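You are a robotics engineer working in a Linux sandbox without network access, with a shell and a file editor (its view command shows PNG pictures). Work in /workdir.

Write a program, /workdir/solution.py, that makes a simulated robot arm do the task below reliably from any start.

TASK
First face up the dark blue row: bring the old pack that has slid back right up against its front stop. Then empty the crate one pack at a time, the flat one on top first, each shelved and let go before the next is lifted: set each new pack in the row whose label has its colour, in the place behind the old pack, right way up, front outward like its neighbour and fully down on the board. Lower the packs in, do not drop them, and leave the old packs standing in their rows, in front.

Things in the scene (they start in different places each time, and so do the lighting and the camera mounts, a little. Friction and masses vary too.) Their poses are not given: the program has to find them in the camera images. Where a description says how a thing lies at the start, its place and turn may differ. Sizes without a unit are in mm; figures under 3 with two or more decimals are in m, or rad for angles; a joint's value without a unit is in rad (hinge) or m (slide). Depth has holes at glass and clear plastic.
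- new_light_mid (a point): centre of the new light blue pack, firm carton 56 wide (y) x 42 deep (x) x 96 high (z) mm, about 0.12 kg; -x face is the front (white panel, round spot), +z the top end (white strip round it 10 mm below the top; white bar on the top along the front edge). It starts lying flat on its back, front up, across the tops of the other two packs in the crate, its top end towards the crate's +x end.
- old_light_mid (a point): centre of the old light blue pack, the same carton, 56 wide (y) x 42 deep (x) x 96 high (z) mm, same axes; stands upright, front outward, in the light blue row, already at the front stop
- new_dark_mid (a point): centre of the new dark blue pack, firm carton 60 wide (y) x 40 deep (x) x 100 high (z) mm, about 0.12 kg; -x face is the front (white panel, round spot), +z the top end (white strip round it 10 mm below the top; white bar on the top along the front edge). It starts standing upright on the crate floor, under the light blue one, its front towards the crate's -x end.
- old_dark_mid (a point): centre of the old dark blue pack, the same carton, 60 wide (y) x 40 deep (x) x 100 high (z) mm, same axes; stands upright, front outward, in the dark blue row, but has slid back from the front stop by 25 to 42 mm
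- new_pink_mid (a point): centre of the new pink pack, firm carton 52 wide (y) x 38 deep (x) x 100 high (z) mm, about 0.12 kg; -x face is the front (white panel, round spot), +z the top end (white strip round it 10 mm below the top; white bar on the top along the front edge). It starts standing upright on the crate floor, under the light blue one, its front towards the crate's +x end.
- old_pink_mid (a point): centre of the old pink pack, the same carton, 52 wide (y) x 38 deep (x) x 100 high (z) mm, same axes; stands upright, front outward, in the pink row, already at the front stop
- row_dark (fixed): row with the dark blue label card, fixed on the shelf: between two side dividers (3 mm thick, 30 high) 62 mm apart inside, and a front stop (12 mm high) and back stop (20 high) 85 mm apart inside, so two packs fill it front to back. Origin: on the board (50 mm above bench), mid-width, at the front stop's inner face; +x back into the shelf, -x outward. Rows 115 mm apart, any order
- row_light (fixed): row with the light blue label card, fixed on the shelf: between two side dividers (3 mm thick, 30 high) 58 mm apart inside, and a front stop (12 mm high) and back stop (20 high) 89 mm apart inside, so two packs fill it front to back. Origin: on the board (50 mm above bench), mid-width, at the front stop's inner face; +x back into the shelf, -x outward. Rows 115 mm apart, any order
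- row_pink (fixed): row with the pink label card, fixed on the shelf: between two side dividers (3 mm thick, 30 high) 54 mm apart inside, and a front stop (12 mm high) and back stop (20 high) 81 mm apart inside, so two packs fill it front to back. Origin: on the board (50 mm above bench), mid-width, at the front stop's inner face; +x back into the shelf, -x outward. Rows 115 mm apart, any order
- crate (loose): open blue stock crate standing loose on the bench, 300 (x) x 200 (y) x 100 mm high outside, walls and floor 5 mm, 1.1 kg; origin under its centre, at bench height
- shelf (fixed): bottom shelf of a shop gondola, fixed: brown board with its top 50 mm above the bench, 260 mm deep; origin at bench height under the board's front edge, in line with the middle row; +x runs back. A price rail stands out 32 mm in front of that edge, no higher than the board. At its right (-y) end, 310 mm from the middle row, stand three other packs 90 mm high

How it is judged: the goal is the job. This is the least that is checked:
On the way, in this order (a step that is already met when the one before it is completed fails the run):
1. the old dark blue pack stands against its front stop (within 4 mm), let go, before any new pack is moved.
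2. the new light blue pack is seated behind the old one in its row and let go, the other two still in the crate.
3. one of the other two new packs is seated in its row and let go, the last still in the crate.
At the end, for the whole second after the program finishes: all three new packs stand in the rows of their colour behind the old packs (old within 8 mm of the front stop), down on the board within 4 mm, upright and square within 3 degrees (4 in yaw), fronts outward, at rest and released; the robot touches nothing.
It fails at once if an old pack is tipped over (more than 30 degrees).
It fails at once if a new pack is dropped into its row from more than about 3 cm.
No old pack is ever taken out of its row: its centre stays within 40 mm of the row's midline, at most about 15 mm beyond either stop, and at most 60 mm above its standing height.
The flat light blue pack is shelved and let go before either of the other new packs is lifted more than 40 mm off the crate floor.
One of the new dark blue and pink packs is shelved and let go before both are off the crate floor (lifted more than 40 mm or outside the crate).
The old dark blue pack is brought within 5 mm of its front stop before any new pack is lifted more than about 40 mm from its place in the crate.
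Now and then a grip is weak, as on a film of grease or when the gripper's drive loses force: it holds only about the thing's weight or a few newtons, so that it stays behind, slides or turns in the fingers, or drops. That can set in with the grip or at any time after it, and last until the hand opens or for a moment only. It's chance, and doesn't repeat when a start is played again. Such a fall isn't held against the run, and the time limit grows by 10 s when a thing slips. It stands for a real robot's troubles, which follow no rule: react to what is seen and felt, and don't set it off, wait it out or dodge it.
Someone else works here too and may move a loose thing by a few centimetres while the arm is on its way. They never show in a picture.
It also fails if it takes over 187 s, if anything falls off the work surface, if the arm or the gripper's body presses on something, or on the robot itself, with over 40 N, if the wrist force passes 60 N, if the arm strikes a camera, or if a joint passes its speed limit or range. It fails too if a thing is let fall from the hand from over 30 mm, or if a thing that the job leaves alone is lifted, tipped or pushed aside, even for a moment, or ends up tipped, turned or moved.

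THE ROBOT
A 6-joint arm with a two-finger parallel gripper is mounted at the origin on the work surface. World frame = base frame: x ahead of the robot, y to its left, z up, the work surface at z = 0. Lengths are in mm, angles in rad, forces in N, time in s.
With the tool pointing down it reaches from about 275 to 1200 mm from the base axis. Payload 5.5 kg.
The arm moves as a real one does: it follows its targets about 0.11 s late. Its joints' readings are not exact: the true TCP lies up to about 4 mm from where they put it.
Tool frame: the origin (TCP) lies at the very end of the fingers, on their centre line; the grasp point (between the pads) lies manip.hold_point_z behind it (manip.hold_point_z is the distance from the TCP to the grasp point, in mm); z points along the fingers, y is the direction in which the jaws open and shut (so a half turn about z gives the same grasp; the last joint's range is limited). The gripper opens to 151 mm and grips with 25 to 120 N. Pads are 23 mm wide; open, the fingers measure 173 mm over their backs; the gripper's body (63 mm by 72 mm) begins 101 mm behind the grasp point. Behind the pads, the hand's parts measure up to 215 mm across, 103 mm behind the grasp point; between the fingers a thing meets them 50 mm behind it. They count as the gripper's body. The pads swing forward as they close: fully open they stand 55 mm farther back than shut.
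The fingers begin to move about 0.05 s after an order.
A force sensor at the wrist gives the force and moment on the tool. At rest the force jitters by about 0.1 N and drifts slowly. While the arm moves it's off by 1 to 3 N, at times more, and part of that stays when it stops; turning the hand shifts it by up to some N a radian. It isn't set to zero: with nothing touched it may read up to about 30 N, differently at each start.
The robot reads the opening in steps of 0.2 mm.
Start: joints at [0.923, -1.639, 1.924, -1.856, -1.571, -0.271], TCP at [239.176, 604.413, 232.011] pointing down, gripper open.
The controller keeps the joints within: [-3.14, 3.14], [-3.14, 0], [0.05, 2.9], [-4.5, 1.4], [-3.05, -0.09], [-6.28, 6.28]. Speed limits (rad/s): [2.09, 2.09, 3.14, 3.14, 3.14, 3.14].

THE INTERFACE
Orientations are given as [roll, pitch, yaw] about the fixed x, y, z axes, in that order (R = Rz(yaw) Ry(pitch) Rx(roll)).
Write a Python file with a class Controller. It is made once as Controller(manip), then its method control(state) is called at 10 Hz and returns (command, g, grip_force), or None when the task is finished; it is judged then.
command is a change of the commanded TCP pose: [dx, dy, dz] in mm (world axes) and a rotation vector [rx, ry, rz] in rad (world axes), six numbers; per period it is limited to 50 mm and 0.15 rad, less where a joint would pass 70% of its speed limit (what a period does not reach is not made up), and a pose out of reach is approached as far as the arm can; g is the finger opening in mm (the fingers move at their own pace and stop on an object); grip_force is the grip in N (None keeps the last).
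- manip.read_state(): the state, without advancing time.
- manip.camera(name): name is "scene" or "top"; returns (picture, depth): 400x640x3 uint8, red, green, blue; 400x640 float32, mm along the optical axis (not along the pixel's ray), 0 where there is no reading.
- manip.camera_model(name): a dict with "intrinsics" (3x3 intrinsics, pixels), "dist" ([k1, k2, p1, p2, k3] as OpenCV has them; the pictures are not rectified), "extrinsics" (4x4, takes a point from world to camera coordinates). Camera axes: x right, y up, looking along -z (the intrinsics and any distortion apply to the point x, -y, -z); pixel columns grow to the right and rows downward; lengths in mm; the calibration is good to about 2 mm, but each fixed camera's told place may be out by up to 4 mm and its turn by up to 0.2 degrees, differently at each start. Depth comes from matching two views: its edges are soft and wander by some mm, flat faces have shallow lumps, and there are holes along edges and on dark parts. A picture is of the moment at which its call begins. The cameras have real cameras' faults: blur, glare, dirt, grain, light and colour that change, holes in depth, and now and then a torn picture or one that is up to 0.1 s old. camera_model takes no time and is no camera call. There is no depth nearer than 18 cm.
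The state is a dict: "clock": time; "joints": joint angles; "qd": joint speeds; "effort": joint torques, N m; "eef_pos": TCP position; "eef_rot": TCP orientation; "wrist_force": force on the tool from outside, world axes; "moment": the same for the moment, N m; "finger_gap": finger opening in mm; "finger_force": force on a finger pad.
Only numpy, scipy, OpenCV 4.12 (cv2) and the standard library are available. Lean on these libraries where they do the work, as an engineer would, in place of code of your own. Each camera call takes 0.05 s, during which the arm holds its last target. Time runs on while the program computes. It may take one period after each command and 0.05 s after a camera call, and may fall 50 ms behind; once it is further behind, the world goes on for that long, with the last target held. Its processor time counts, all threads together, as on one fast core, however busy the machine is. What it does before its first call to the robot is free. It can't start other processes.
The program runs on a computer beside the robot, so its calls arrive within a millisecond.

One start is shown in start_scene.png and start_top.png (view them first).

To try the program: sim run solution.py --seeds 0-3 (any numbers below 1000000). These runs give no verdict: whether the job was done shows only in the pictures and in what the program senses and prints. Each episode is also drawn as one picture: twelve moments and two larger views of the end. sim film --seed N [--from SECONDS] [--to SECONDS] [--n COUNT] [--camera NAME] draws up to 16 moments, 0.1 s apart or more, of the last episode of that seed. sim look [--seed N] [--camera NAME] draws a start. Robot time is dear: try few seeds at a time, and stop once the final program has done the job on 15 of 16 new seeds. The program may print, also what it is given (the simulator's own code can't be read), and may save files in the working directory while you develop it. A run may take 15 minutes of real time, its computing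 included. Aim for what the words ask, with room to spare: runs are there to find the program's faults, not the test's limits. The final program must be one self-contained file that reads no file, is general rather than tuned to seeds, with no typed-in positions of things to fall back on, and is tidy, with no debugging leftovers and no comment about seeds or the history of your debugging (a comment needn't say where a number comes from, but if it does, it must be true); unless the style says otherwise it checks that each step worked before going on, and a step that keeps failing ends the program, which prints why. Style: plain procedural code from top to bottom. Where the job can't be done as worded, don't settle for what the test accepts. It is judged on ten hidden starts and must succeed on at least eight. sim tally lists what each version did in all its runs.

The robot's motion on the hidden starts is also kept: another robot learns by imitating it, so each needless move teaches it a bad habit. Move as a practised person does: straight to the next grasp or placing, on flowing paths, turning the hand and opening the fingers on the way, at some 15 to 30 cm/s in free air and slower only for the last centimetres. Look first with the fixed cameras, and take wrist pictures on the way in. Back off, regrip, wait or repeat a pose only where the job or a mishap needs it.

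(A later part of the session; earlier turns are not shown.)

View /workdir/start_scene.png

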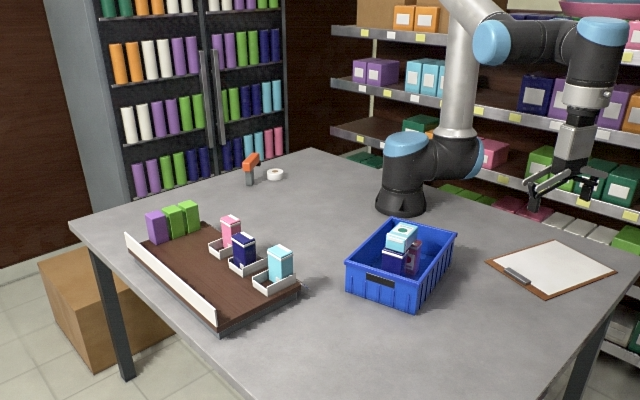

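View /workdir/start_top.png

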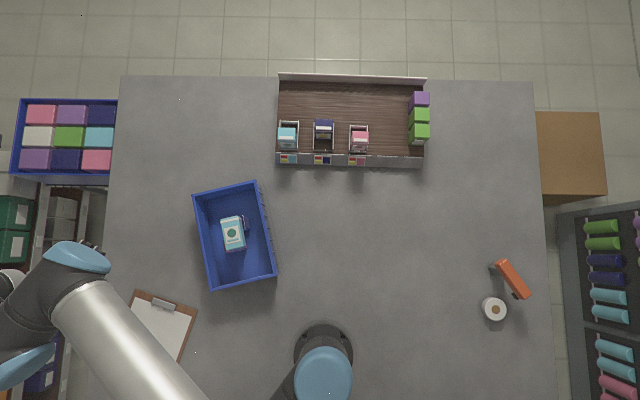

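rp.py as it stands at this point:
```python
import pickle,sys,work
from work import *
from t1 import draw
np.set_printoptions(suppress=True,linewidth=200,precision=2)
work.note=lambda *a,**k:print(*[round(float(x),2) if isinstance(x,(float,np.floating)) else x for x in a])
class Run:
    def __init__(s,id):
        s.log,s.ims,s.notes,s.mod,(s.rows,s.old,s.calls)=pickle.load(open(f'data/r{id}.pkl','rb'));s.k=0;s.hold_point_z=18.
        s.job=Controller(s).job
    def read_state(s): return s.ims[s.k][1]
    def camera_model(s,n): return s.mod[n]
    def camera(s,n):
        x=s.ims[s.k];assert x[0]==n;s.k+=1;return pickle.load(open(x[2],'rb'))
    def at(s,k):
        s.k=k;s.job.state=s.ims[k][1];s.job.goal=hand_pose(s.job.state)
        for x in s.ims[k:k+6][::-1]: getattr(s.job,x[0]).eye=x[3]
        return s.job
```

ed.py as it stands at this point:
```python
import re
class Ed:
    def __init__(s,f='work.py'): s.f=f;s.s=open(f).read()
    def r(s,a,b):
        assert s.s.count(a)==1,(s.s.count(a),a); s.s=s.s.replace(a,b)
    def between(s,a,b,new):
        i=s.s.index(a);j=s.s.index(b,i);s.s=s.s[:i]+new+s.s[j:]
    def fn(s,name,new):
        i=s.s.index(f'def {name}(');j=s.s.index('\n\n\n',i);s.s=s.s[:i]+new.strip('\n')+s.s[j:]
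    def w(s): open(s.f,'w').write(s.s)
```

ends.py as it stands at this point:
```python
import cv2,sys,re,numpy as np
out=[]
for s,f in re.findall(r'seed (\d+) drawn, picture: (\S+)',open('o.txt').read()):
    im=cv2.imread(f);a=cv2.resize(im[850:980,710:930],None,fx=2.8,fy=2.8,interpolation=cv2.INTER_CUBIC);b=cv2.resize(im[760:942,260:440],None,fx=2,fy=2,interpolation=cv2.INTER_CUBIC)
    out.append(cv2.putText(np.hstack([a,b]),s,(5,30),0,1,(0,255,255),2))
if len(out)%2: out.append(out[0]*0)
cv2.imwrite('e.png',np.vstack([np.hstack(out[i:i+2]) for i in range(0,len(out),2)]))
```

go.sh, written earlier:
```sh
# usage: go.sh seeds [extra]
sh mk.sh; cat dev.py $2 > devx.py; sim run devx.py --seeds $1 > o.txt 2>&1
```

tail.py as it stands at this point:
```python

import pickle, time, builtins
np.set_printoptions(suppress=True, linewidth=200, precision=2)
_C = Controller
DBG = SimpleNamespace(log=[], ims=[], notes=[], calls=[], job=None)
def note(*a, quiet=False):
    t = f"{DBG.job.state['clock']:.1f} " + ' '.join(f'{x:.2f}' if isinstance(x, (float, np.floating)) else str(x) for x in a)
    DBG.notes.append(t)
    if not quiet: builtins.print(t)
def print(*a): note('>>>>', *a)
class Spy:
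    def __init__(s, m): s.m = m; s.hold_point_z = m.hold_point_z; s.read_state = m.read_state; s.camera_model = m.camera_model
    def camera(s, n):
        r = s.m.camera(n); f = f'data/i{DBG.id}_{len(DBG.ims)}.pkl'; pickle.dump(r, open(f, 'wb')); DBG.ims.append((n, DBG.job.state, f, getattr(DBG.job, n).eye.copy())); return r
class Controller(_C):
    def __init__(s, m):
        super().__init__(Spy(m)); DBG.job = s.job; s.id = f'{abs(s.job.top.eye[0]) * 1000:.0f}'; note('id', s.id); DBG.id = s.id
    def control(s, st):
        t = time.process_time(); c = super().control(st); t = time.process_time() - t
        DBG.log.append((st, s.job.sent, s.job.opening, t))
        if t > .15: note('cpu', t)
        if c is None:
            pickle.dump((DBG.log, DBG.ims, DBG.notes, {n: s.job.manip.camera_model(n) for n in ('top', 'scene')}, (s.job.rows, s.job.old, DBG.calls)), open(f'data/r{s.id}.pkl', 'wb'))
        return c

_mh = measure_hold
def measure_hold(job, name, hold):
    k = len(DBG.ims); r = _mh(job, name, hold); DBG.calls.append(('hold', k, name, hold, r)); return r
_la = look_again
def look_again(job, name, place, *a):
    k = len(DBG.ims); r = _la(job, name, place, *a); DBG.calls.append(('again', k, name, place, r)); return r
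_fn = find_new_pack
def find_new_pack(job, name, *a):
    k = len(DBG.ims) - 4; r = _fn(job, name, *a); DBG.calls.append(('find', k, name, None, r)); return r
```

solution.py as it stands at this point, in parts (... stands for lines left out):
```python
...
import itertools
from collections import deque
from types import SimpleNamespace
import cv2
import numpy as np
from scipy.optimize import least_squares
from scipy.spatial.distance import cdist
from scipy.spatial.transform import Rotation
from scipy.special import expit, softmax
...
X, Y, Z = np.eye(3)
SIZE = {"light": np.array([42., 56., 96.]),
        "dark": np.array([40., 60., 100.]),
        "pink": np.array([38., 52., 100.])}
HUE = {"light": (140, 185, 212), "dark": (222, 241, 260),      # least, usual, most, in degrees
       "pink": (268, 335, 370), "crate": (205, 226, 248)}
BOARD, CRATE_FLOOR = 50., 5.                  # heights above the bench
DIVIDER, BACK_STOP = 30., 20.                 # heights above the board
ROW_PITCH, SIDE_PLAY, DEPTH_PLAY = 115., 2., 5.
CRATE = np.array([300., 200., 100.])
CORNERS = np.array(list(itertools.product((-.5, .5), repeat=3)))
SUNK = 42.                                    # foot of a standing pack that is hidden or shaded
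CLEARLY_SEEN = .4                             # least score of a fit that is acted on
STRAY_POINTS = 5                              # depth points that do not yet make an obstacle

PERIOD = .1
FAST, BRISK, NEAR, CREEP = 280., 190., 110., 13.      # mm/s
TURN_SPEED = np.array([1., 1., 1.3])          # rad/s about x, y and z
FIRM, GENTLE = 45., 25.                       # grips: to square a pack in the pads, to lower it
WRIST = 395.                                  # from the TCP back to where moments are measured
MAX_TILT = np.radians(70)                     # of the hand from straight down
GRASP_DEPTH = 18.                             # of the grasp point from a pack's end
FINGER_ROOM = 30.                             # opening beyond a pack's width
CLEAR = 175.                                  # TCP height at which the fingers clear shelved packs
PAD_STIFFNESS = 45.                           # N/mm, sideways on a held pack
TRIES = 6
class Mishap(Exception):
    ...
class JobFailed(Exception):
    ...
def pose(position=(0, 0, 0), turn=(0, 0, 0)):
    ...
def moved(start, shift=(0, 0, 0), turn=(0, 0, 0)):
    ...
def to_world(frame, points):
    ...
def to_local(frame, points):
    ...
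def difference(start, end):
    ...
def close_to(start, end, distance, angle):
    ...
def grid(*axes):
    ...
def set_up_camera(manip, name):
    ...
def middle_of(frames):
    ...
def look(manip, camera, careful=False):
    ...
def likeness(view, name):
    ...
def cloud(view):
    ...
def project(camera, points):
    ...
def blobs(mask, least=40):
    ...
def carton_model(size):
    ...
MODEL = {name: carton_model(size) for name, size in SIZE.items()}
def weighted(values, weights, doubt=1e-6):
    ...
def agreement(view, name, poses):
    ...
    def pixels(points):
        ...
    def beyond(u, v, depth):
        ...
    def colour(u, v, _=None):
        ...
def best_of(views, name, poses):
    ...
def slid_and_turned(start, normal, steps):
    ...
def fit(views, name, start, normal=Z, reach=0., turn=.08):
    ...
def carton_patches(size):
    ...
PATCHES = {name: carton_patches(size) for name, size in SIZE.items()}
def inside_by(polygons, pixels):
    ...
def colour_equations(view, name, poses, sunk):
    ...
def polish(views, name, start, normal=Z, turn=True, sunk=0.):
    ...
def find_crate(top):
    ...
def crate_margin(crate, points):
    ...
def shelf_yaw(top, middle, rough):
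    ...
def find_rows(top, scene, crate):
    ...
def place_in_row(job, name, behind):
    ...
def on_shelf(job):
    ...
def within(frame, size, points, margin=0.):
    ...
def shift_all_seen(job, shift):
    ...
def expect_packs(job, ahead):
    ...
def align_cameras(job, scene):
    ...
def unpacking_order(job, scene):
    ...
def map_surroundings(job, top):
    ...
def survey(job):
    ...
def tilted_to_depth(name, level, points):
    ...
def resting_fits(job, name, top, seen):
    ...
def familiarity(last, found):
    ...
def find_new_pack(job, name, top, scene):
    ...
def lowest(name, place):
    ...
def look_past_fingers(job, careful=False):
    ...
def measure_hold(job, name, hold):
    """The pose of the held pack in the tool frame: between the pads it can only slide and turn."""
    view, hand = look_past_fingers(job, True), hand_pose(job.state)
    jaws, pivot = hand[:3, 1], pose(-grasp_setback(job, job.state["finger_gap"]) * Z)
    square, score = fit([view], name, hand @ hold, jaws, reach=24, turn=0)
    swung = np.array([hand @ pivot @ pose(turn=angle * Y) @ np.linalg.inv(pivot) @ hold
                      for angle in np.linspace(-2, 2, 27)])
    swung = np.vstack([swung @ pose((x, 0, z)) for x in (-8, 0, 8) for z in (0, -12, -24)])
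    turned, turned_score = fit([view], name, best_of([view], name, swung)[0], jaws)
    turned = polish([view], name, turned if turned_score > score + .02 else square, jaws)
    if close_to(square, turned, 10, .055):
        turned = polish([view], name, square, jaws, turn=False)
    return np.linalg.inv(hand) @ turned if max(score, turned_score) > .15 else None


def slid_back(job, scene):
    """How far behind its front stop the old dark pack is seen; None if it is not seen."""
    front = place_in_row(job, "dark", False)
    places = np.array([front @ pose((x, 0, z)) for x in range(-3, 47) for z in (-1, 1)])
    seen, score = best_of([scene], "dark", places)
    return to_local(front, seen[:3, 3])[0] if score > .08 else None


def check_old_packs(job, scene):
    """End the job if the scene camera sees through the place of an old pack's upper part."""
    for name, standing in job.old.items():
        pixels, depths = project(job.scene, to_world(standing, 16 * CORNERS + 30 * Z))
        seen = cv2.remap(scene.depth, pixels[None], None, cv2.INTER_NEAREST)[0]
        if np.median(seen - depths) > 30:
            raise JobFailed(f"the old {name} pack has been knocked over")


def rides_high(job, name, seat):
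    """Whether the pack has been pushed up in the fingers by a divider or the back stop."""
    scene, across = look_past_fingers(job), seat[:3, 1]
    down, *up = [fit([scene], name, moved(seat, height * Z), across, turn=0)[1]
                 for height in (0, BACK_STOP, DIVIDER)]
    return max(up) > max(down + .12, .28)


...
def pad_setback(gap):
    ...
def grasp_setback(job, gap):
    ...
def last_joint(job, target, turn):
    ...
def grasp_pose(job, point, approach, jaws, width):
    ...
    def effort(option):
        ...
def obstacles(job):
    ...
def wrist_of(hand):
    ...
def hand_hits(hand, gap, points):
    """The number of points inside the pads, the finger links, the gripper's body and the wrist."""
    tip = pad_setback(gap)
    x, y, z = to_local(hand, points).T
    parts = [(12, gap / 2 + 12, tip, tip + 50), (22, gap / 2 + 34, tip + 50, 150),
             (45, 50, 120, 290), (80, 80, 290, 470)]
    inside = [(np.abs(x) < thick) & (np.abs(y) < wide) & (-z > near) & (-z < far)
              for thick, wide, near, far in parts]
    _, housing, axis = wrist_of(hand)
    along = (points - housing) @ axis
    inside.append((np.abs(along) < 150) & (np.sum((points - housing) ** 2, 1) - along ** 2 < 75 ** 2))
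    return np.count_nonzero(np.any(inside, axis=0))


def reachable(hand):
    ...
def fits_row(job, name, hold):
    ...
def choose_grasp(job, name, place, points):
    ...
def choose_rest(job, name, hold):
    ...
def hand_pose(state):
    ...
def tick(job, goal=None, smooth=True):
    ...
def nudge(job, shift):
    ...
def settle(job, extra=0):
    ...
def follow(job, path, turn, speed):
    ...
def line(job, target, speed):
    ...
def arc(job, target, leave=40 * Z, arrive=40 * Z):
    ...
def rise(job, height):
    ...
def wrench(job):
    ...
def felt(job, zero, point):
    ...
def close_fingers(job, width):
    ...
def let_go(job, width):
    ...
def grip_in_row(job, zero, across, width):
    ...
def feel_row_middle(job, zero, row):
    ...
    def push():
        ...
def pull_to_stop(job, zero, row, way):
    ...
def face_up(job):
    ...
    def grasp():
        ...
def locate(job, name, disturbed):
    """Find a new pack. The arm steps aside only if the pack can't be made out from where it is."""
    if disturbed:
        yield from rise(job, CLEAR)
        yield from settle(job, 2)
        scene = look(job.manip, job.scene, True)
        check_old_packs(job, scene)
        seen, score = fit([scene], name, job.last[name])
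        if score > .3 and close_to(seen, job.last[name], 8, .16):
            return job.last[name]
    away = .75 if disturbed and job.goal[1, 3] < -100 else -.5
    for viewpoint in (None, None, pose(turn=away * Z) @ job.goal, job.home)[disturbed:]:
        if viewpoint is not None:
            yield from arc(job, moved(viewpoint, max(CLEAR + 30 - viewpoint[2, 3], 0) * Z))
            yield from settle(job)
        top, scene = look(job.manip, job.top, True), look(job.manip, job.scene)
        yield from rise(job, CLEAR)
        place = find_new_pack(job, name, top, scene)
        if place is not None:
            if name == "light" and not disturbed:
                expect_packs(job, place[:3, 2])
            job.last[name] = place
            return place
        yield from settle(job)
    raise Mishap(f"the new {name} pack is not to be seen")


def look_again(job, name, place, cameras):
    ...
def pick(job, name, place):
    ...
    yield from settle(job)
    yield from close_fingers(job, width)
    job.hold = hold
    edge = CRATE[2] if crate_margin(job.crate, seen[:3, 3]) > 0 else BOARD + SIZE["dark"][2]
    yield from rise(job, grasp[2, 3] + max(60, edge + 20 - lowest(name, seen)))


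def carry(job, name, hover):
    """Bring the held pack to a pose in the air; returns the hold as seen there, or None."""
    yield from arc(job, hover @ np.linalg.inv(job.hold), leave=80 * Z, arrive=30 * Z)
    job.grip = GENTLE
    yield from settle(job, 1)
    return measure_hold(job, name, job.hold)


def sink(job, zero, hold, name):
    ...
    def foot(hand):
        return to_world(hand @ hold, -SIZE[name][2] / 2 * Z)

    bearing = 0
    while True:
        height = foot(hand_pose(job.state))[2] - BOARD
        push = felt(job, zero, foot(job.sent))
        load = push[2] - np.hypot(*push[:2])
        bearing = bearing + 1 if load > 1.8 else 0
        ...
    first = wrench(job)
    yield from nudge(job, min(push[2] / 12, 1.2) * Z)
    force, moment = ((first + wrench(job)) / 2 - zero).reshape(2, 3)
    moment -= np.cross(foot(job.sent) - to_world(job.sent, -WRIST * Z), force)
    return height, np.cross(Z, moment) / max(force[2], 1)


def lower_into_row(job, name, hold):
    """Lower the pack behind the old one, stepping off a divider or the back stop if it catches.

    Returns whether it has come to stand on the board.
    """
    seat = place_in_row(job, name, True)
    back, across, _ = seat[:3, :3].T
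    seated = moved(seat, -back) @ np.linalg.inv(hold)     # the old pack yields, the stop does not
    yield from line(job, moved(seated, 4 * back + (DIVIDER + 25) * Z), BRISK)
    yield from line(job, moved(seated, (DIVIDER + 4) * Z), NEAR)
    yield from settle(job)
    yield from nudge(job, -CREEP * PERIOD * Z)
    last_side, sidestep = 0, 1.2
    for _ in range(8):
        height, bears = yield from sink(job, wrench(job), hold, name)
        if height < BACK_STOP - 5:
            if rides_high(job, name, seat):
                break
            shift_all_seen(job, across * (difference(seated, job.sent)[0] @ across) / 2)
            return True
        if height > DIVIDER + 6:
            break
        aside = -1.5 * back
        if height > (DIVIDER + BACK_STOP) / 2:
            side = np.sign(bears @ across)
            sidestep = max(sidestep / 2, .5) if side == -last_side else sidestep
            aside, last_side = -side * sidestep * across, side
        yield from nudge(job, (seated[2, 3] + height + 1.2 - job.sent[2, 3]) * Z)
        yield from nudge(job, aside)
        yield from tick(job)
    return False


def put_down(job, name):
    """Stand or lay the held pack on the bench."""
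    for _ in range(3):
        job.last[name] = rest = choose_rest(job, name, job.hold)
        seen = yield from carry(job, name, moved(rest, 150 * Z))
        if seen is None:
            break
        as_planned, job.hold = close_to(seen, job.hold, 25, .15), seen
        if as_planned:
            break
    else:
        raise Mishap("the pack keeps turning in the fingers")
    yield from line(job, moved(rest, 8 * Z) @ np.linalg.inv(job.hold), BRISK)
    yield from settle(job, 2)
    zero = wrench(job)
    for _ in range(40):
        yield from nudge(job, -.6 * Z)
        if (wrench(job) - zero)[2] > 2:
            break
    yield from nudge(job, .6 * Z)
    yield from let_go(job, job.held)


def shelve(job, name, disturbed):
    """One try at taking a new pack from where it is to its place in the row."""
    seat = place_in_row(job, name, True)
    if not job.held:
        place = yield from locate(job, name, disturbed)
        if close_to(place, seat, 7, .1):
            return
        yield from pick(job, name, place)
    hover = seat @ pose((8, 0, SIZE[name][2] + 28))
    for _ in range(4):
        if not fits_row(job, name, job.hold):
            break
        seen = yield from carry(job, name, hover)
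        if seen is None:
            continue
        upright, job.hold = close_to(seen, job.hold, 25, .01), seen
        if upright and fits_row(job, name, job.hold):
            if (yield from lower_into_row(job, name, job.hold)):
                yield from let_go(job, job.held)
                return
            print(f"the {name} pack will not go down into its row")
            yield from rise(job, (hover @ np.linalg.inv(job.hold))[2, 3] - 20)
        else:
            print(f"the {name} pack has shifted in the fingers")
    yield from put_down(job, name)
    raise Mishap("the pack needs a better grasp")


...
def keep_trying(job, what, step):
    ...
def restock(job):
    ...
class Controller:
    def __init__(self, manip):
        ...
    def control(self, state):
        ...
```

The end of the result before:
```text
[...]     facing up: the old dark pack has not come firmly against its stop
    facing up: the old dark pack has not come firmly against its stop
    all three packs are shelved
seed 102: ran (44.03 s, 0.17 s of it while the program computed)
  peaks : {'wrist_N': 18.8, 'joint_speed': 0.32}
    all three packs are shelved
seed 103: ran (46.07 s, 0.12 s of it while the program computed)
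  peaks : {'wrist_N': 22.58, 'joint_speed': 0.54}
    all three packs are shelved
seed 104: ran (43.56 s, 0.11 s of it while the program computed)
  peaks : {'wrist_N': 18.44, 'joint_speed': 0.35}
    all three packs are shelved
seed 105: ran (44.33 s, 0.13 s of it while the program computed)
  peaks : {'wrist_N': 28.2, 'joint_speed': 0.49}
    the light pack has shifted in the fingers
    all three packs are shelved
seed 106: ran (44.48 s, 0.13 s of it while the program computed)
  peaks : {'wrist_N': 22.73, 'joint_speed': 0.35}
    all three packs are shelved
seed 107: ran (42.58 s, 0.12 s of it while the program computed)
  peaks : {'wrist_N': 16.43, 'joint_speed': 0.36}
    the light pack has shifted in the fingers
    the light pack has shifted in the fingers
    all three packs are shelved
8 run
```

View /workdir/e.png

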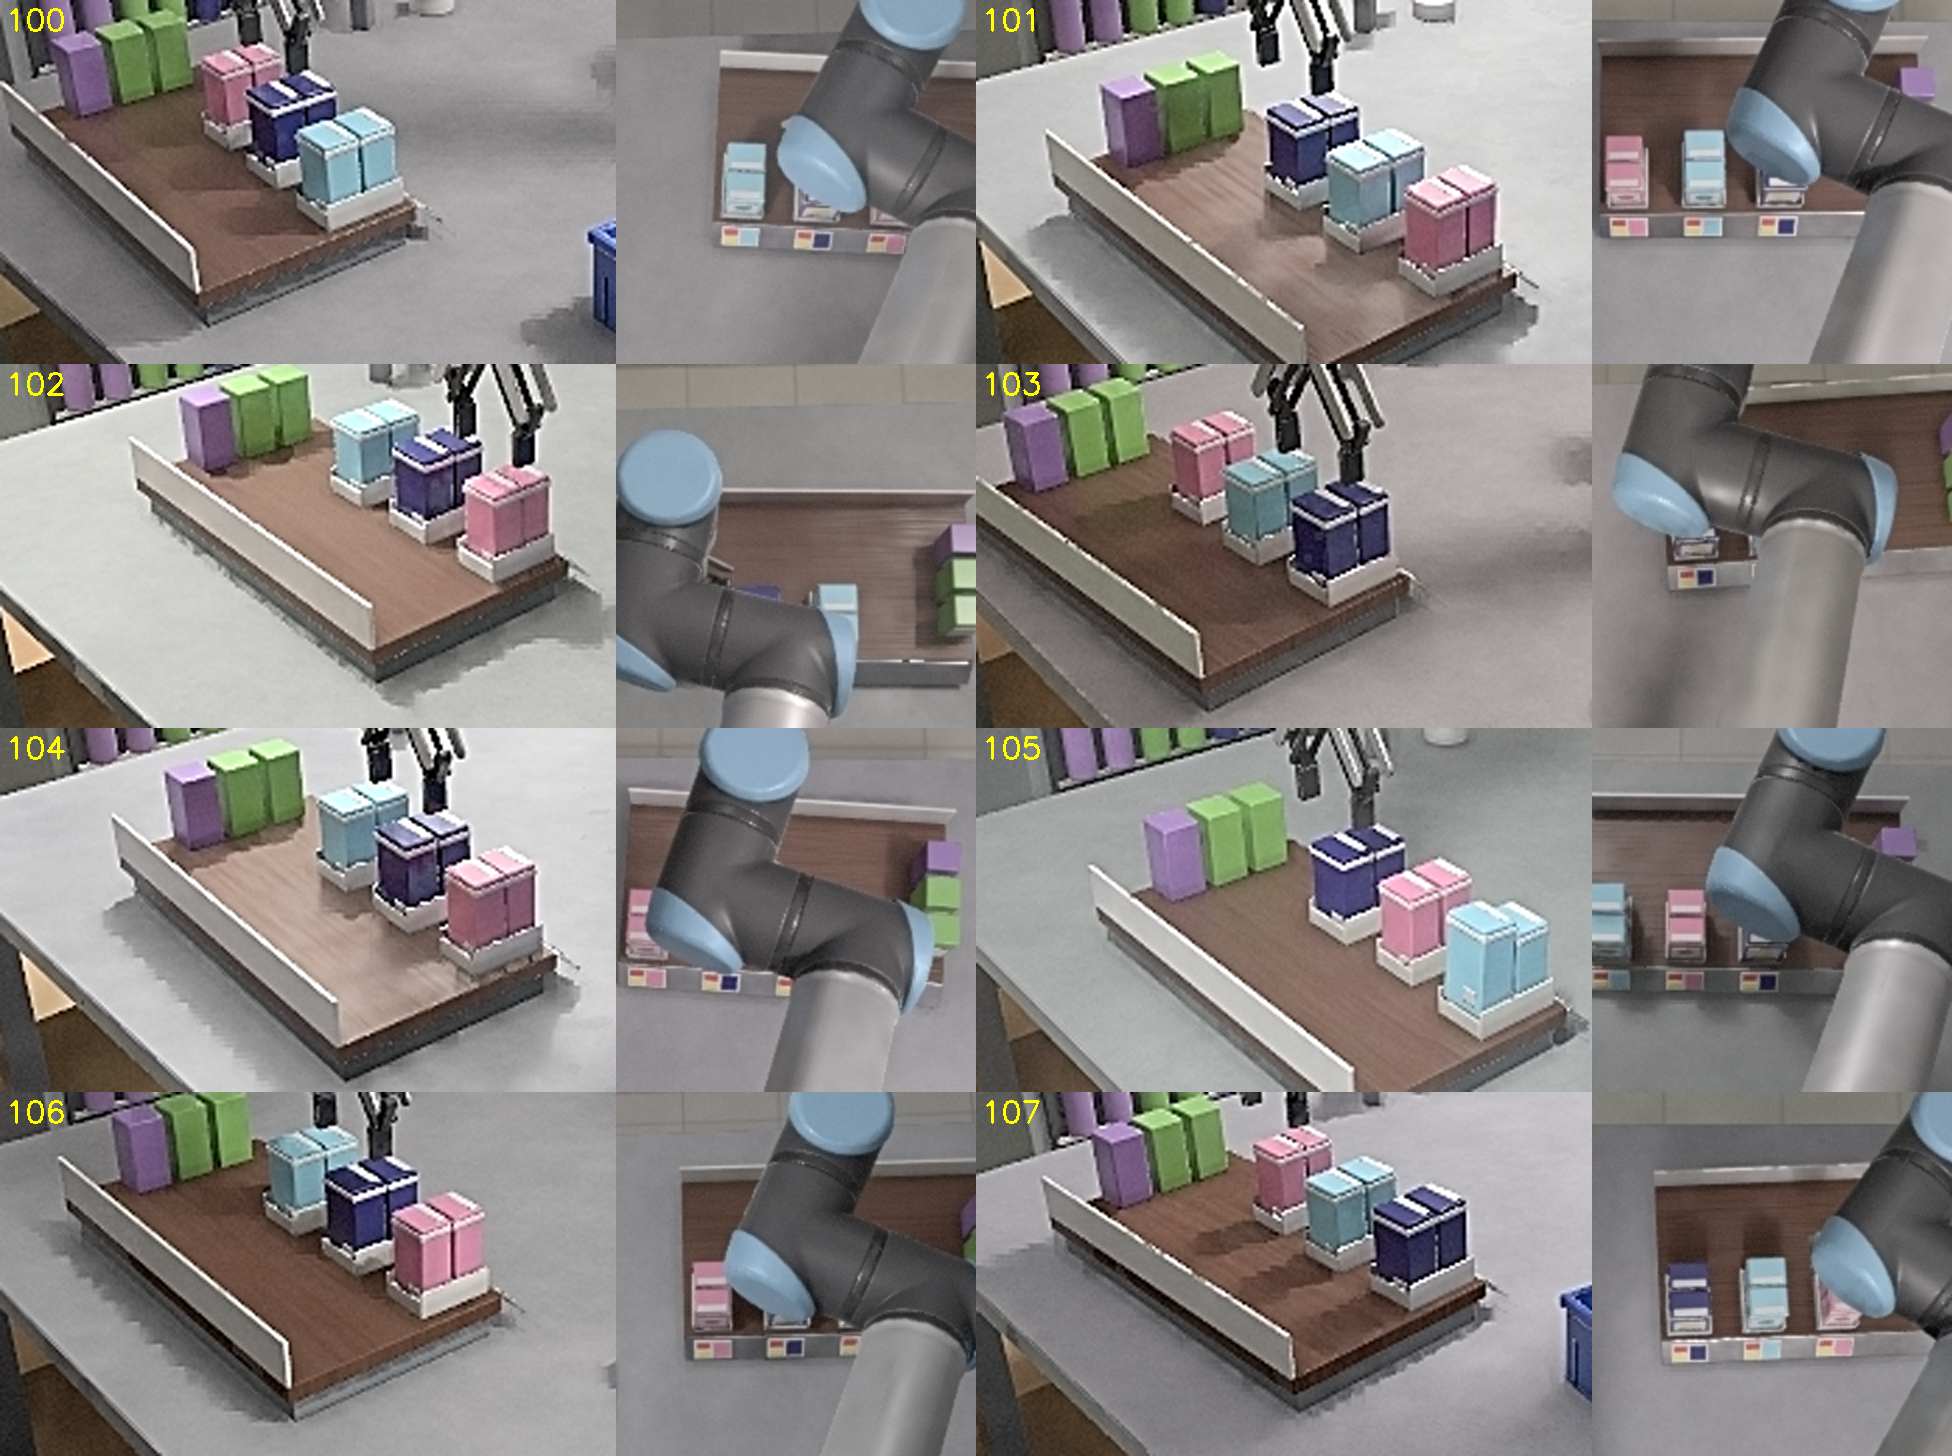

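```bash
cd /workdir; f=$(sim film --seed 105 --from 13.5 --to 21 --n 16 | sed 's/picture: //'); python3 - $f <<'E'
import cv2,sys,numpy as np
im=cv2.imread(sys.argv[1]);print(im.shape);h,w=im.shape[0]//4,im.shape[1]//4
o=[[cv2.resize(im[r*h+int(.38*h):r*h+int(.8*h),c*w+int(.33*w):c*w+int(.6*w)],None,fx=4,fy=4,interpolation=cv2.INTER_CUBIC) for c in range(4)] for r in range(4)]
cv2.imwrite('t.png',np.vstack([np.hstack(x) for x in o]))
E
sh go.sh 105,107,101; cut -c1-150 o.txt | grep -E 'seed|id |hold|shift|contact|seated|pull|>>>|RESYNC'
```

View /workdir/t.png

```text
(900, 1200, 3)
seed 105: ran (42.57 s, 0.12 s of it while the program computed)
    0.0 id 301027
    3.7 slid back [34.  0. -1.] 0.50
    7.6 pull 32.14 -1.75 3.55 0.20
    7.8 slid back [ 2.  0. -1.] 0.34
    14.2 hold light 0.42 0.42 turn deg -0.35
    14.2    shift [ 2.43 -0.01 -7.26]
    18.3 contact -2.31 [-9.44  0.49 16.1 ] [ 31.45 -14.3    0.  ]
    18.3 seated 0.43 [0.31 0.31]
    25.2 hold pink 0.48 0.47 turn deg 0.45
    25.2    shift [ 8.92 -0.13 -2.61]
    29.2 contact -2.38 [-3.13  1.41 13.25] [  4.09 -16.4    0.  ]
    29.2 seated 0.44 [0.31 0.32]
    36.2 hold dark 0.52 0.55 turn deg 1.90
    36.2    shift [-0.39  0.   -3.23]
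    40.4 contact -3.10 [-3.26  1.47 18.59] [ 3.81 10.4  -0.  ]
    40.4 seated 0.33 [0.25 0.25]
    41.2 >>>> all three packs are shelved
seed 107: ran (40.97 s, 0.12 s of it while the program computed)
    0.0 id 300036
    3.4 slid back [29.  0.  1.] 0.43
    7.4 pull 28.30 -2.54 4.47 0.18
    7.6 slid back [-2. -0.  1.] 0.30
    13.7 hold light 0.41 0.41 turn deg 1.25
    13.7    shift [1.5  0.05 0.32]
    17.5 contact 1.72 [-1.21  1.   10.87] [-15.09 -15.41   0.  ]
    17.5 seated 0.31 [0.24 0.23]
    24.0 hold dark 0.49 0.49 turn deg -0.81
    24.0    shift [0.54 0.02 0.61]
    27.8 contact 0.80 [-2.58  0.5  17.37] [-4.45 32.94  0.  ]
    27.8 seated 0.30 [0.19 0.22]
    35.0 hold pink 0.46 0.46 turn deg 1.12
    35.0    shift [3.4  0.15 1.58]
    38.8 contact 1.79 [-1.48  1.65 13.42] [-10.16 -19.79   0.  ]
    38.8 seated 0.28 [0.26 0.26]
    39.6 >>>> all three packs are shelved
seed 101: ran (43.08 s, 0.12 s of it while the program computed)
    0.0 id 311996
    3.8 slid back [31. -0.  1.] 0.45
    8.1 pull 30.51 -1.14 4.13 0.23
    8.3 slid back [-2. -0. -1.] 0.35
    15.0 hold light 0.47 0.48 turn deg 0.44
    15.0    shift [-0.24 -0.    1.44]
    18.9 contact 0.94 [-2.53  1.31 14.64] [ -2.09 -25.84   0.  ]
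    18.9 seated 0.33 [0.3 0.3]
    26.3 hold pink 0.49 0.52 turn deg 0.50
    26.3    shift [0.67 0.   1.4 ]
    30.0 contact 1.69 [-2.27  0.85 13.14] [ -4.13 -16.97   0.  ]
    30.0 seated 0.33 [0.29 0.27]
    37.0 hold dark 0.55 0.55 turn deg 0.73
    37.0    shift [1.12 0.01 0.34]
    40.9 contact 0.56 [-2.25  0.95 14.49] [-2.66 29.42  0.  ]
    40.9 seated 0.33 [0.26 0.28]
    41.7 >>>> all three packs are shelved
seed 101 drawn, picture: /workdir/pics/film_51_101.png
seed 105 drawn, picture: /workdir/pics/film_51_105.png
seed 107 drawn, picture: /workdir/pics/film_51_107.png
```

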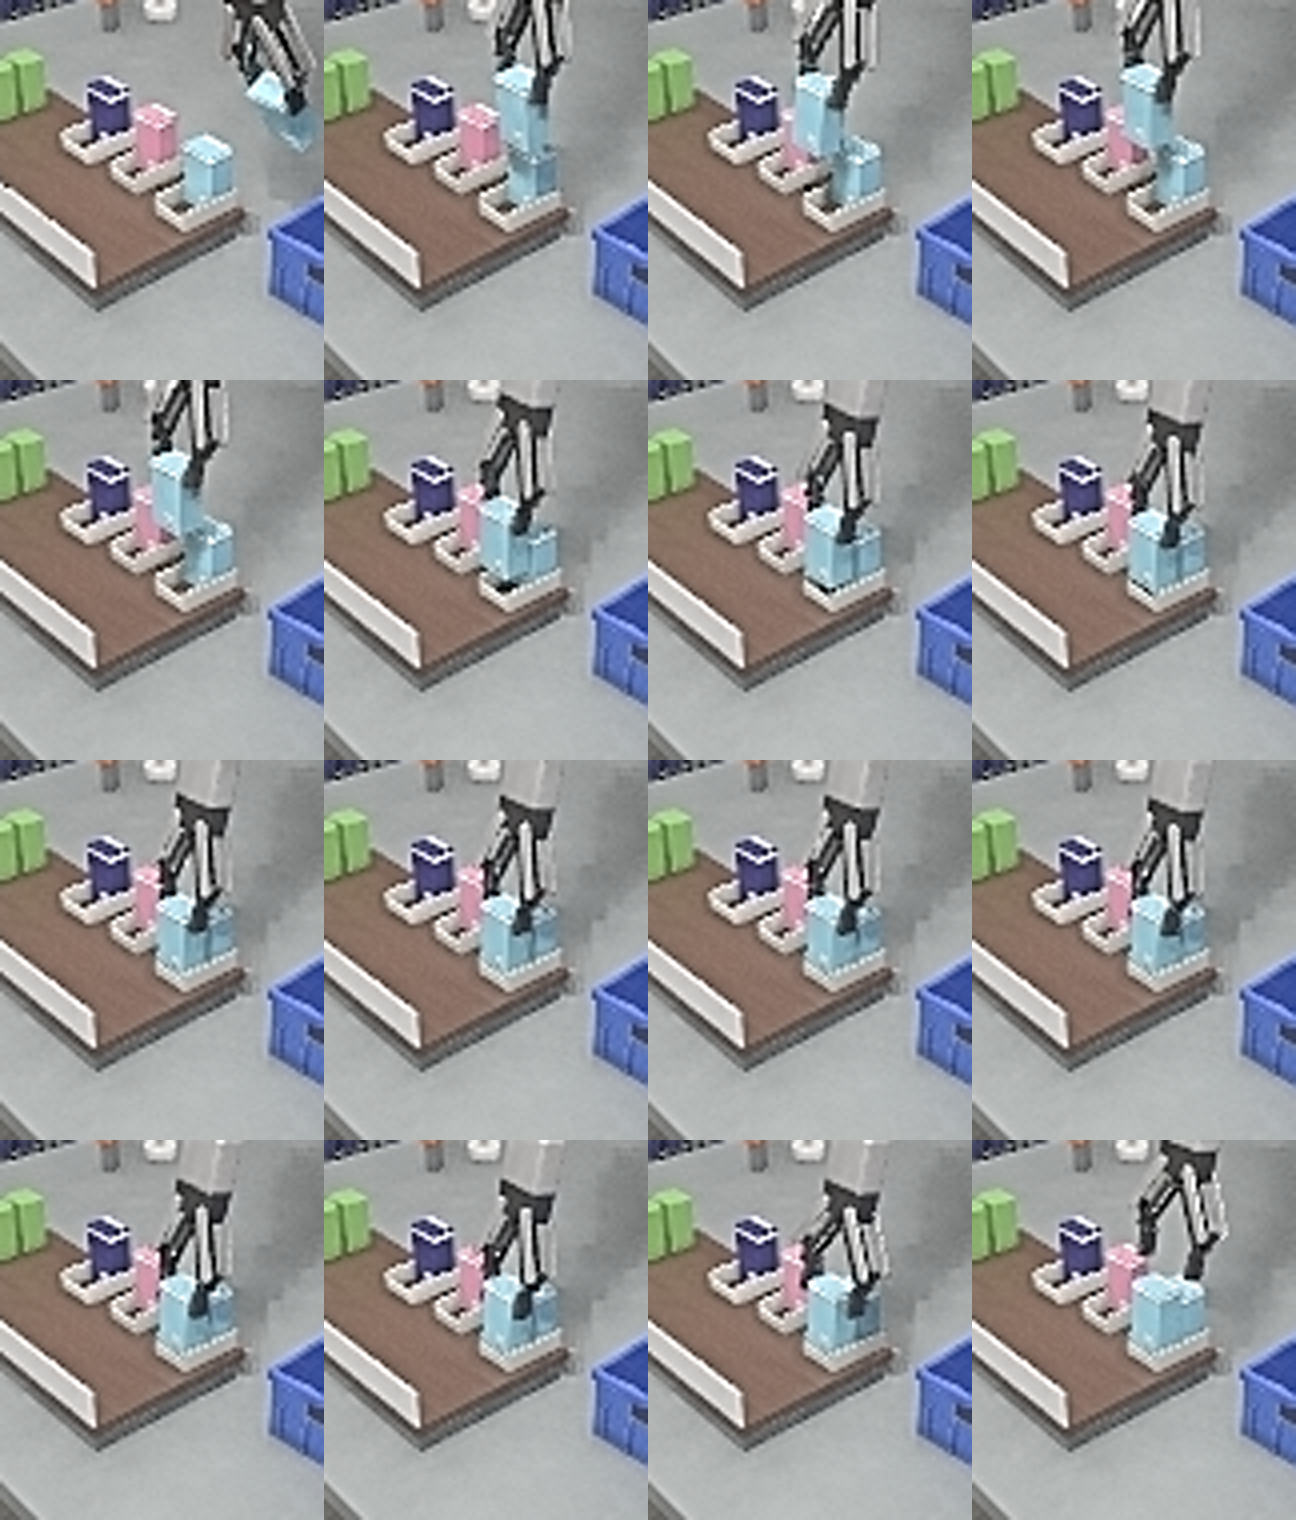

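```bash
cd /workdir; cat > t7.py <<'E'
from rp import *
def ex(j,v,n,seat,zs):
    d,w,h=SIZE[n];p,dep=project(j.scene,to_world(seat,grid([d/2],np.linspace(-10,10,7),h/2+np.array(zs))))
    s=cv2.remap(v.depth,p[None],None,cv2.INTER_NEAREST)[0]
    return np.median(np.where(s>0,s-dep,30)),(s==0).sum()
for id in sys.argv[1:]:
    r=Run(id);r.job.rows=r.rows
    for c,k,n,h,res in r.calls:
        if c=='hold':
            j=r.at(k+3);v=look(r,j.scene);seat=place_in_row(j,n,True)
            print(id,n,np.array([ex(j,v,n,seat,[z-2,z,z+2]) for z in (-40,-30,-20,-14,-4,6,16,22)]).T.round().tolist())
E
python3 t7.py 301027 300036 311996
```

```text
301027 light [[-3.0, -4.0, -3.0, -1.0, 4.0, 12.0, 30.0, 38.0], [0.0, 1.0, 0.0, 0.0, 0.0, 0.0, 6.0, 8.0]]
301027 pink [[3.0, 5.0, 3.0, 3.0, 6.0, 20.0, 32.0, 35.0], [0.0, 0.0, 0.0, 0.0, 0.0, 0.0, 0.0, 0.0]]
301027 dark [[-9.0, -9.0, -8.0, -6.0, -0.0, 16.0, 38.0, 36.0], [0.0, 0.0, 0.0, 0.0, 0.0, 0.0, 2.0, 4.0]]
300036 light [[-2.0, 4.0, 10.0, 16.0, 17.0, 24.0, 39.0, 46.0], [0.0, 0.0, 0.0, 0.0, 0.0, 0.0, 0.0, 0.0]]
300036 dark [[-1.0, 1.0, 1.0, 3.0, 6.0, 12.0, 29.0, 39.0], [0.0, 0.0, 0.0, 0.0, 0.0, 0.0, 0.0, 0.0]]
300036 pink [[4.0, 6.0, 8.0, 11.0, 11.0, 21.0, 38.0, 48.0], [0.0, 0.0, 2.0, 0.0, 0.0, 0.0, 0.0, 0.0]]
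311996 light [[-1.0, -3.0, -4.0, -7.0, -2.0, 14.0, 37.0, 41.0], [0.0, 0.0, 0.0, 0.0, 0.0, 0.0, 0.0, 0.0]]
311996 pink [[12.0, 6.0, 4.0, 2.0, 3.0, 19.0, 34.0, 56.0], [0.0, 0.0, 0.0, 0.0, 0.0, 0.0, 0.0, 0.0]]
311996 dark [[30.0, 30.0, 30.0, -1.0, 6.0, 23.0, 42.0, 40.0], [21.0, 21.0, 18.0, 0.0, 0.0, 0.0, 5.0, 9.0]]
```

```bash
cd /workdir; python3 - <<'E'
from ed import *
e=Ed()
e.fn('check_old_packs','''
def depth_beyond(view, points):
    """How far behind some points the surface seen lies; 0 if there are no readings."""
    pixels, depths = project(view.camera, points)
    seen = cv2.remap(view.depth, pixels[None], None, cv2.INTER_NEAREST)[0]
    return np.median((seen - depths)[seen > 0]) if seen.any() else 0.


def check_old_packs(job, scene):
    """End the job if the scene camera sees through the place of an old pack's upper part."""
    for name, standing in job.old.items():
        if depth_beyond(scene, to_world(standing, 16 * CORNERS + 30 * Z)) > 30:
            raise JobFailed(f"the old {name} pack has been knocked over")
''')
e.fn('rides_high','''
def rides_high(job, name):
    """Whether a pack in its row reaches up into what should be air; asked of up to three views.

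    In a weak grip the back stop or a divider can push it up the fingers without being felt.
    """
    seat, (depth, _, height) = place_in_row(job, name, True), SIZE[name]
    rim = to_world(seat, grid([depth / 2], np.linspace(-10, 10, 7), height / 2 + np.r_[-2, 0, 2]))
    for _ in range(3):
        scene = look(job.manip, job.scene)
        above, on_back = depth_beyond(scene, rim + 16 * Z), depth_beyond(scene, rim - 14 * Z)
        note('seated', above, on_back)
        if above - .6 * np.clip(on_back, -12, 12) > 20:
            return False
    return True
''')
e.r("rides_high(job, name, seat)","rides_high(job, name)")
e.r("bearing + 1 if load > 1.8 else 0","bearing + 1 if load > (.9 if bearing else 1.7) else 0")
e.r('''def measure_hold(job, name, hold):''','''def measure_hold(job, name, hold, loose):''')
e.r('''    """The pose of the held pack in the tool frame: between the pads it can only slide and turn."""''','''    """The pose of the held pack in the tool frame: between the pads it can only slide and turn.

    A small turn is put down to noise unless the pack is known to be loose.
    """''')
e.r("    if close_to(square, turned, 10, .055):","    if close_to(square, turned, 10, SMALL_TURN) and not loose:")
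e.r("STRAY_POINTS = 5 ","SMALL_TURN = .055                             # of a pack in the fingers: too small to be sure of\nSTRAY_POINTS = 5 ")
e.r("def carry(job, name, hover):","def carry(job, name, hover, loose):")
e.r("measure_hold(job, name, job.hold)","measure_hold(job, name, job.hold, loose)")
e.r("moved(rest, 150 * Z))","moved(rest, 150 * Z), loose=False)")
e.r("def lower_into_row(job, name, hold):","def lower_into_row(job, name, hold, forward):")
e.r("    Returns whether it has come to stand on the board.","    It is aimed `forward` of its place, for the old pack yields and the stop does not.\n    Returns whether it has come to stand on the board.")
e.r("moved(seat, -back) @ np.linalg.inv(hold)     # the old pack yields, the stop does not","moved(seat, -forward * back) @ np.linalg.inv(hold)")
e.between("    for _ in range(4):\n        if not fits_row","    yield from put_down(job, name)",'''    refusals = 0
    for attempt in range(4):
        if refusals == 2 or not fits_row(job, name, job.hold):
            break
        seen = yield from carry(job, name, hover, loose=attempt > 0)
        if seen is None:
            continue
        upright, job.hold = close_to(seen, job.hold, 25, SMALL_TURN), seen
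        if not upright or not fits_row(job, name, job.hold):
            print(f"the {name} pack has shifted in the fingers")
            continue
        if (yield from lower_into_row(job, name, job.hold, forward=1 + 1.5 * refusals)):
            yield from let_go(job, job.held)
            return
        print(f"the {name} pack will not go down into its row")
        refusals += 1
        yield from rise(job, (hover @ np.linalg.inv(job.hold))[2, 3] - 20)
''')
e.r("    inside.append((np.abs(along) < 150) & (np.sum((points - housing) ** 2, 1) - along ** 2 < 75 ** 2))","    off_axis = np.linalg.norm(np.cross(points - housing, axis), axis=1)\n    inside.append((np.abs(along) < 150) & (off_axis < 75))")
e.w()
e=Ed('tail.py');e.s=e.s.replace("measure_hold(job, name, hold)","measure_hold(job, name, hold, l)").replace("_mh(job, name, hold)","_mh(job, name, hold, l)");e.w()
E
cat > loose.py <<'E'

_D = Controller
_low = lower_into_row
def lower_into_row(job, name, hold, forward):
    first = name not in DBG.done; DBG.done.add(name)
    if first:
        mode = int(DBG.rng.integers(3)); note('HARNESS', ['loose back', 'loose side', 'firm side'][mode]); DBG.weak = mode < 2
        if mode == 0: forward = -4.5
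        else: hold = hold @ pose(DBG.rng.choice([-2, 2]) * Y)
    r = yield from _low(job, name, hold, forward)
    DBG.weak = False
    return r
_sh = shift_all_seen
def shift_all_seen(job, s):
    if not DBG.done: _sh(job, s)
class Controller(_D):
    def __init__(s, m):
        super().__init__(m); DBG.rng = np.random.default_rng(int(s.id)); DBG.done = set(); DBG.weak = False
    def control(s, st):
        c = super().control(st)
        if c is not None and DBG.weak and st['eef_pos'][2] < 146: return c[0], s.job.held + .02, c[2]
        return c
E
sh go.sh 27-29 loose.py;  cut -c1-150 o.txt | grep -E 'seed|peaks|id |HARN|hold|contact|seated|>>>|RESYNC|Error'; python3 ends.py
```

View /workdir/e.png

```text
seed 27: stopped at 46.24 s: the force at the wrist passed 60 N (46.24 s, 0.24 s of it while the program computed)
  peaks (forces smoothed over 0.04 s; joint_speed as a share of its limit): {'wrist_N': 60.39, 'joint_speed': 0.56}
    0.0 id 306060
    3.6 slid back [30. -0.  1.] 0.46
    8.1 slid back [ 0.  0. -1.] 0.34
    14.7 hold light 0.44 0.44 turn deg -0.81
    14.7 HARNESS firm side
    16.4 contact 29.50 [-2.02  1.82 15.89] [-9.54 41.42  0.  ]
    19.4 contact -0.13 [-1.5   2.89 15.64] [-10.18 -35.5    0.  ]
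    19.4 seated 52.54 8.22
    26.4 hold dark 0.53 0.53 turn deg 0.08
    26.4 HARNESS firm side
    28.0 contact 29.53 [-2.6   1.88 19.21] [-9.73 30.57  0.  ]
    30.9 contact -0.24 [-2.74  1.39 14.73] [10.87 22.72 -0.  ]
    30.9 seated 44.59 7.95
    38.1 hold pink 0.41 0.41 turn deg 1.00
    38.1 HARNESS loose back
    39.9 contact 29.30 [-0.24  0.11  2.07] [45.17  1.08 -0.  ]
    43.2 >>>> shelving pink: the pack does not meet the board
    43.8 >>>> shelving pink: the pack has slipped out of the fingers
seed 28: ran (54.06 s, 0.11 s of it while the program computed)
  peaks (forces smoothed over 0.04 s; joint_speed as a share of its limit): {'wrist_N': 29.92, 'joint_speed': 0.48}
    0.0 id 328693
    3.9 slid back [35. -0. -1.] 0.53
    8.4 slid back [-2.  0.  1.] 0.29
    14.9 hold light 0.46 0.46 turn deg 0.71
    14.9 HARNESS loose side
    19.0 contact -1.34 [-1.39  5.63 10.08] [ 14.75 -48.03   0.  ]
    19.0 seated 70.84 14.23
    25.9 hold dark 0.62 0.63 turn deg -0.05
    25.9 HARNESS firm side
    27.4 contact 30.85 [-5.52  2.54 20.37] [12.55 33.13 -0.  ]
    30.3 contact 1.05 [-3.31  1.7  14.31] [ 6.3  21.65 -0.  ]
    30.3 seated 43.50 20.81
    38.1 hold pink 0.50 0.50 turn deg -0.51
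    38.1 HARNESS loose back
    39.9 contact 29.34 [-0.72  0.3   3.4 ] [ 47.68 -12.64   0.  ]
    40.7 contact 28.71 [-0.75 -0.86  4.12] [ 9.57 -5.77  0.  ]
    41.3 contact 28.79 [-2.61 -2.26 10.04] [31.71 18.61 -0.  ]
    41.9 contact 28.73 [-2.27 -1.64  8.18] [40.33 22.14 -0.  ]
    42.9 contact 25.57 [-1.04 -1.93  5.55] [ 5.41 15.07 -0.  ]
    43.9 contact 22.19 [-1.3   0.26  3.15] [115.02 -33.34   0.  ]
    44.9 contact 18.87 [-0.74  0.58  3.36] [ 20.61 -37.39   0.  ]
    45.9 contact 15.45 [-0.71  0.23  3.14] [14.81  5.85 -0.  ]
    46.2 >>>> the pink pack will not go down into its row
    47.2 hold pink 0.41 0.49 turn deg -6.23
    47.2 >>>> the pink pack has shifted in the fingers
    47.9 hold pink 0.47 0.48 turn deg -0.22
    51.8 contact 1.23 [-8.52  1.66 27.83] [14.42  1.08 -0.  ]
    51.8 seated -4.67 -0.43
    51.8 seated 20.18 0.51
    51.8 seated 26.32 2.36
    52.7 >>>> all three packs are shelved
seed 29: stopped at 46.38 s: the force at the wrist passed 60 N (46.38 s, 0.24 s of it while the program computed)
  peaks (forces smoothed over 0.04 s; joint_speed as a share of its limit): {'wrist_N': 69.95, 'joint_speed': 0.39}
    0.0 id 330979
    4.0 slid back [23. -0. -1.] 0.37
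    8.4 slid back [0. 0. 1.] 0.16
    14.8 hold light 0.42 0.43 turn deg 0.67
    14.8 HARNESS firm side
    16.5 contact 29.20 [-1.58  1.07 10.72] [  0.46 -42.72   0.  ]
    19.4 contact -0.61 [-3.18  1.47 11.28] [ 11.9  -35.54   0.  ]
    19.4 seated 37.68 6.03
    26.2 hold pink 0.39 0.39 turn deg -0.46
    26.2 HARNESS loose side
    27.5 contact 32.96 [-0.23  1.14  6.77] [ -5.81 -11.79   0.  ]
    31.2 contact -5.60 [-0.01  0.26  1.78] [  9.22 -18.27   0.  ]
    31.2 seated 41.08 8.90
    38.2 hold dark 0.39 0.39 turn deg 0.14
    38.2 HARNESS loose back
    40.9 contact 17.57 [-0.08  0.45  2.  ] [-38.54 -75.74   0.  ]
    43.3 >>>> shelving dark: the pack does not meet the board
    43.9 >>>> shelving dark: the pack has slipped out of the fingers
seed 27 drawn, picture: /workdir/pics/film_54_27.png
seed 28 drawn, picture: /workdir/pics/film_54_28.png
seed 29 drawn, picture: /workdir/pics/film_54_29.png
```

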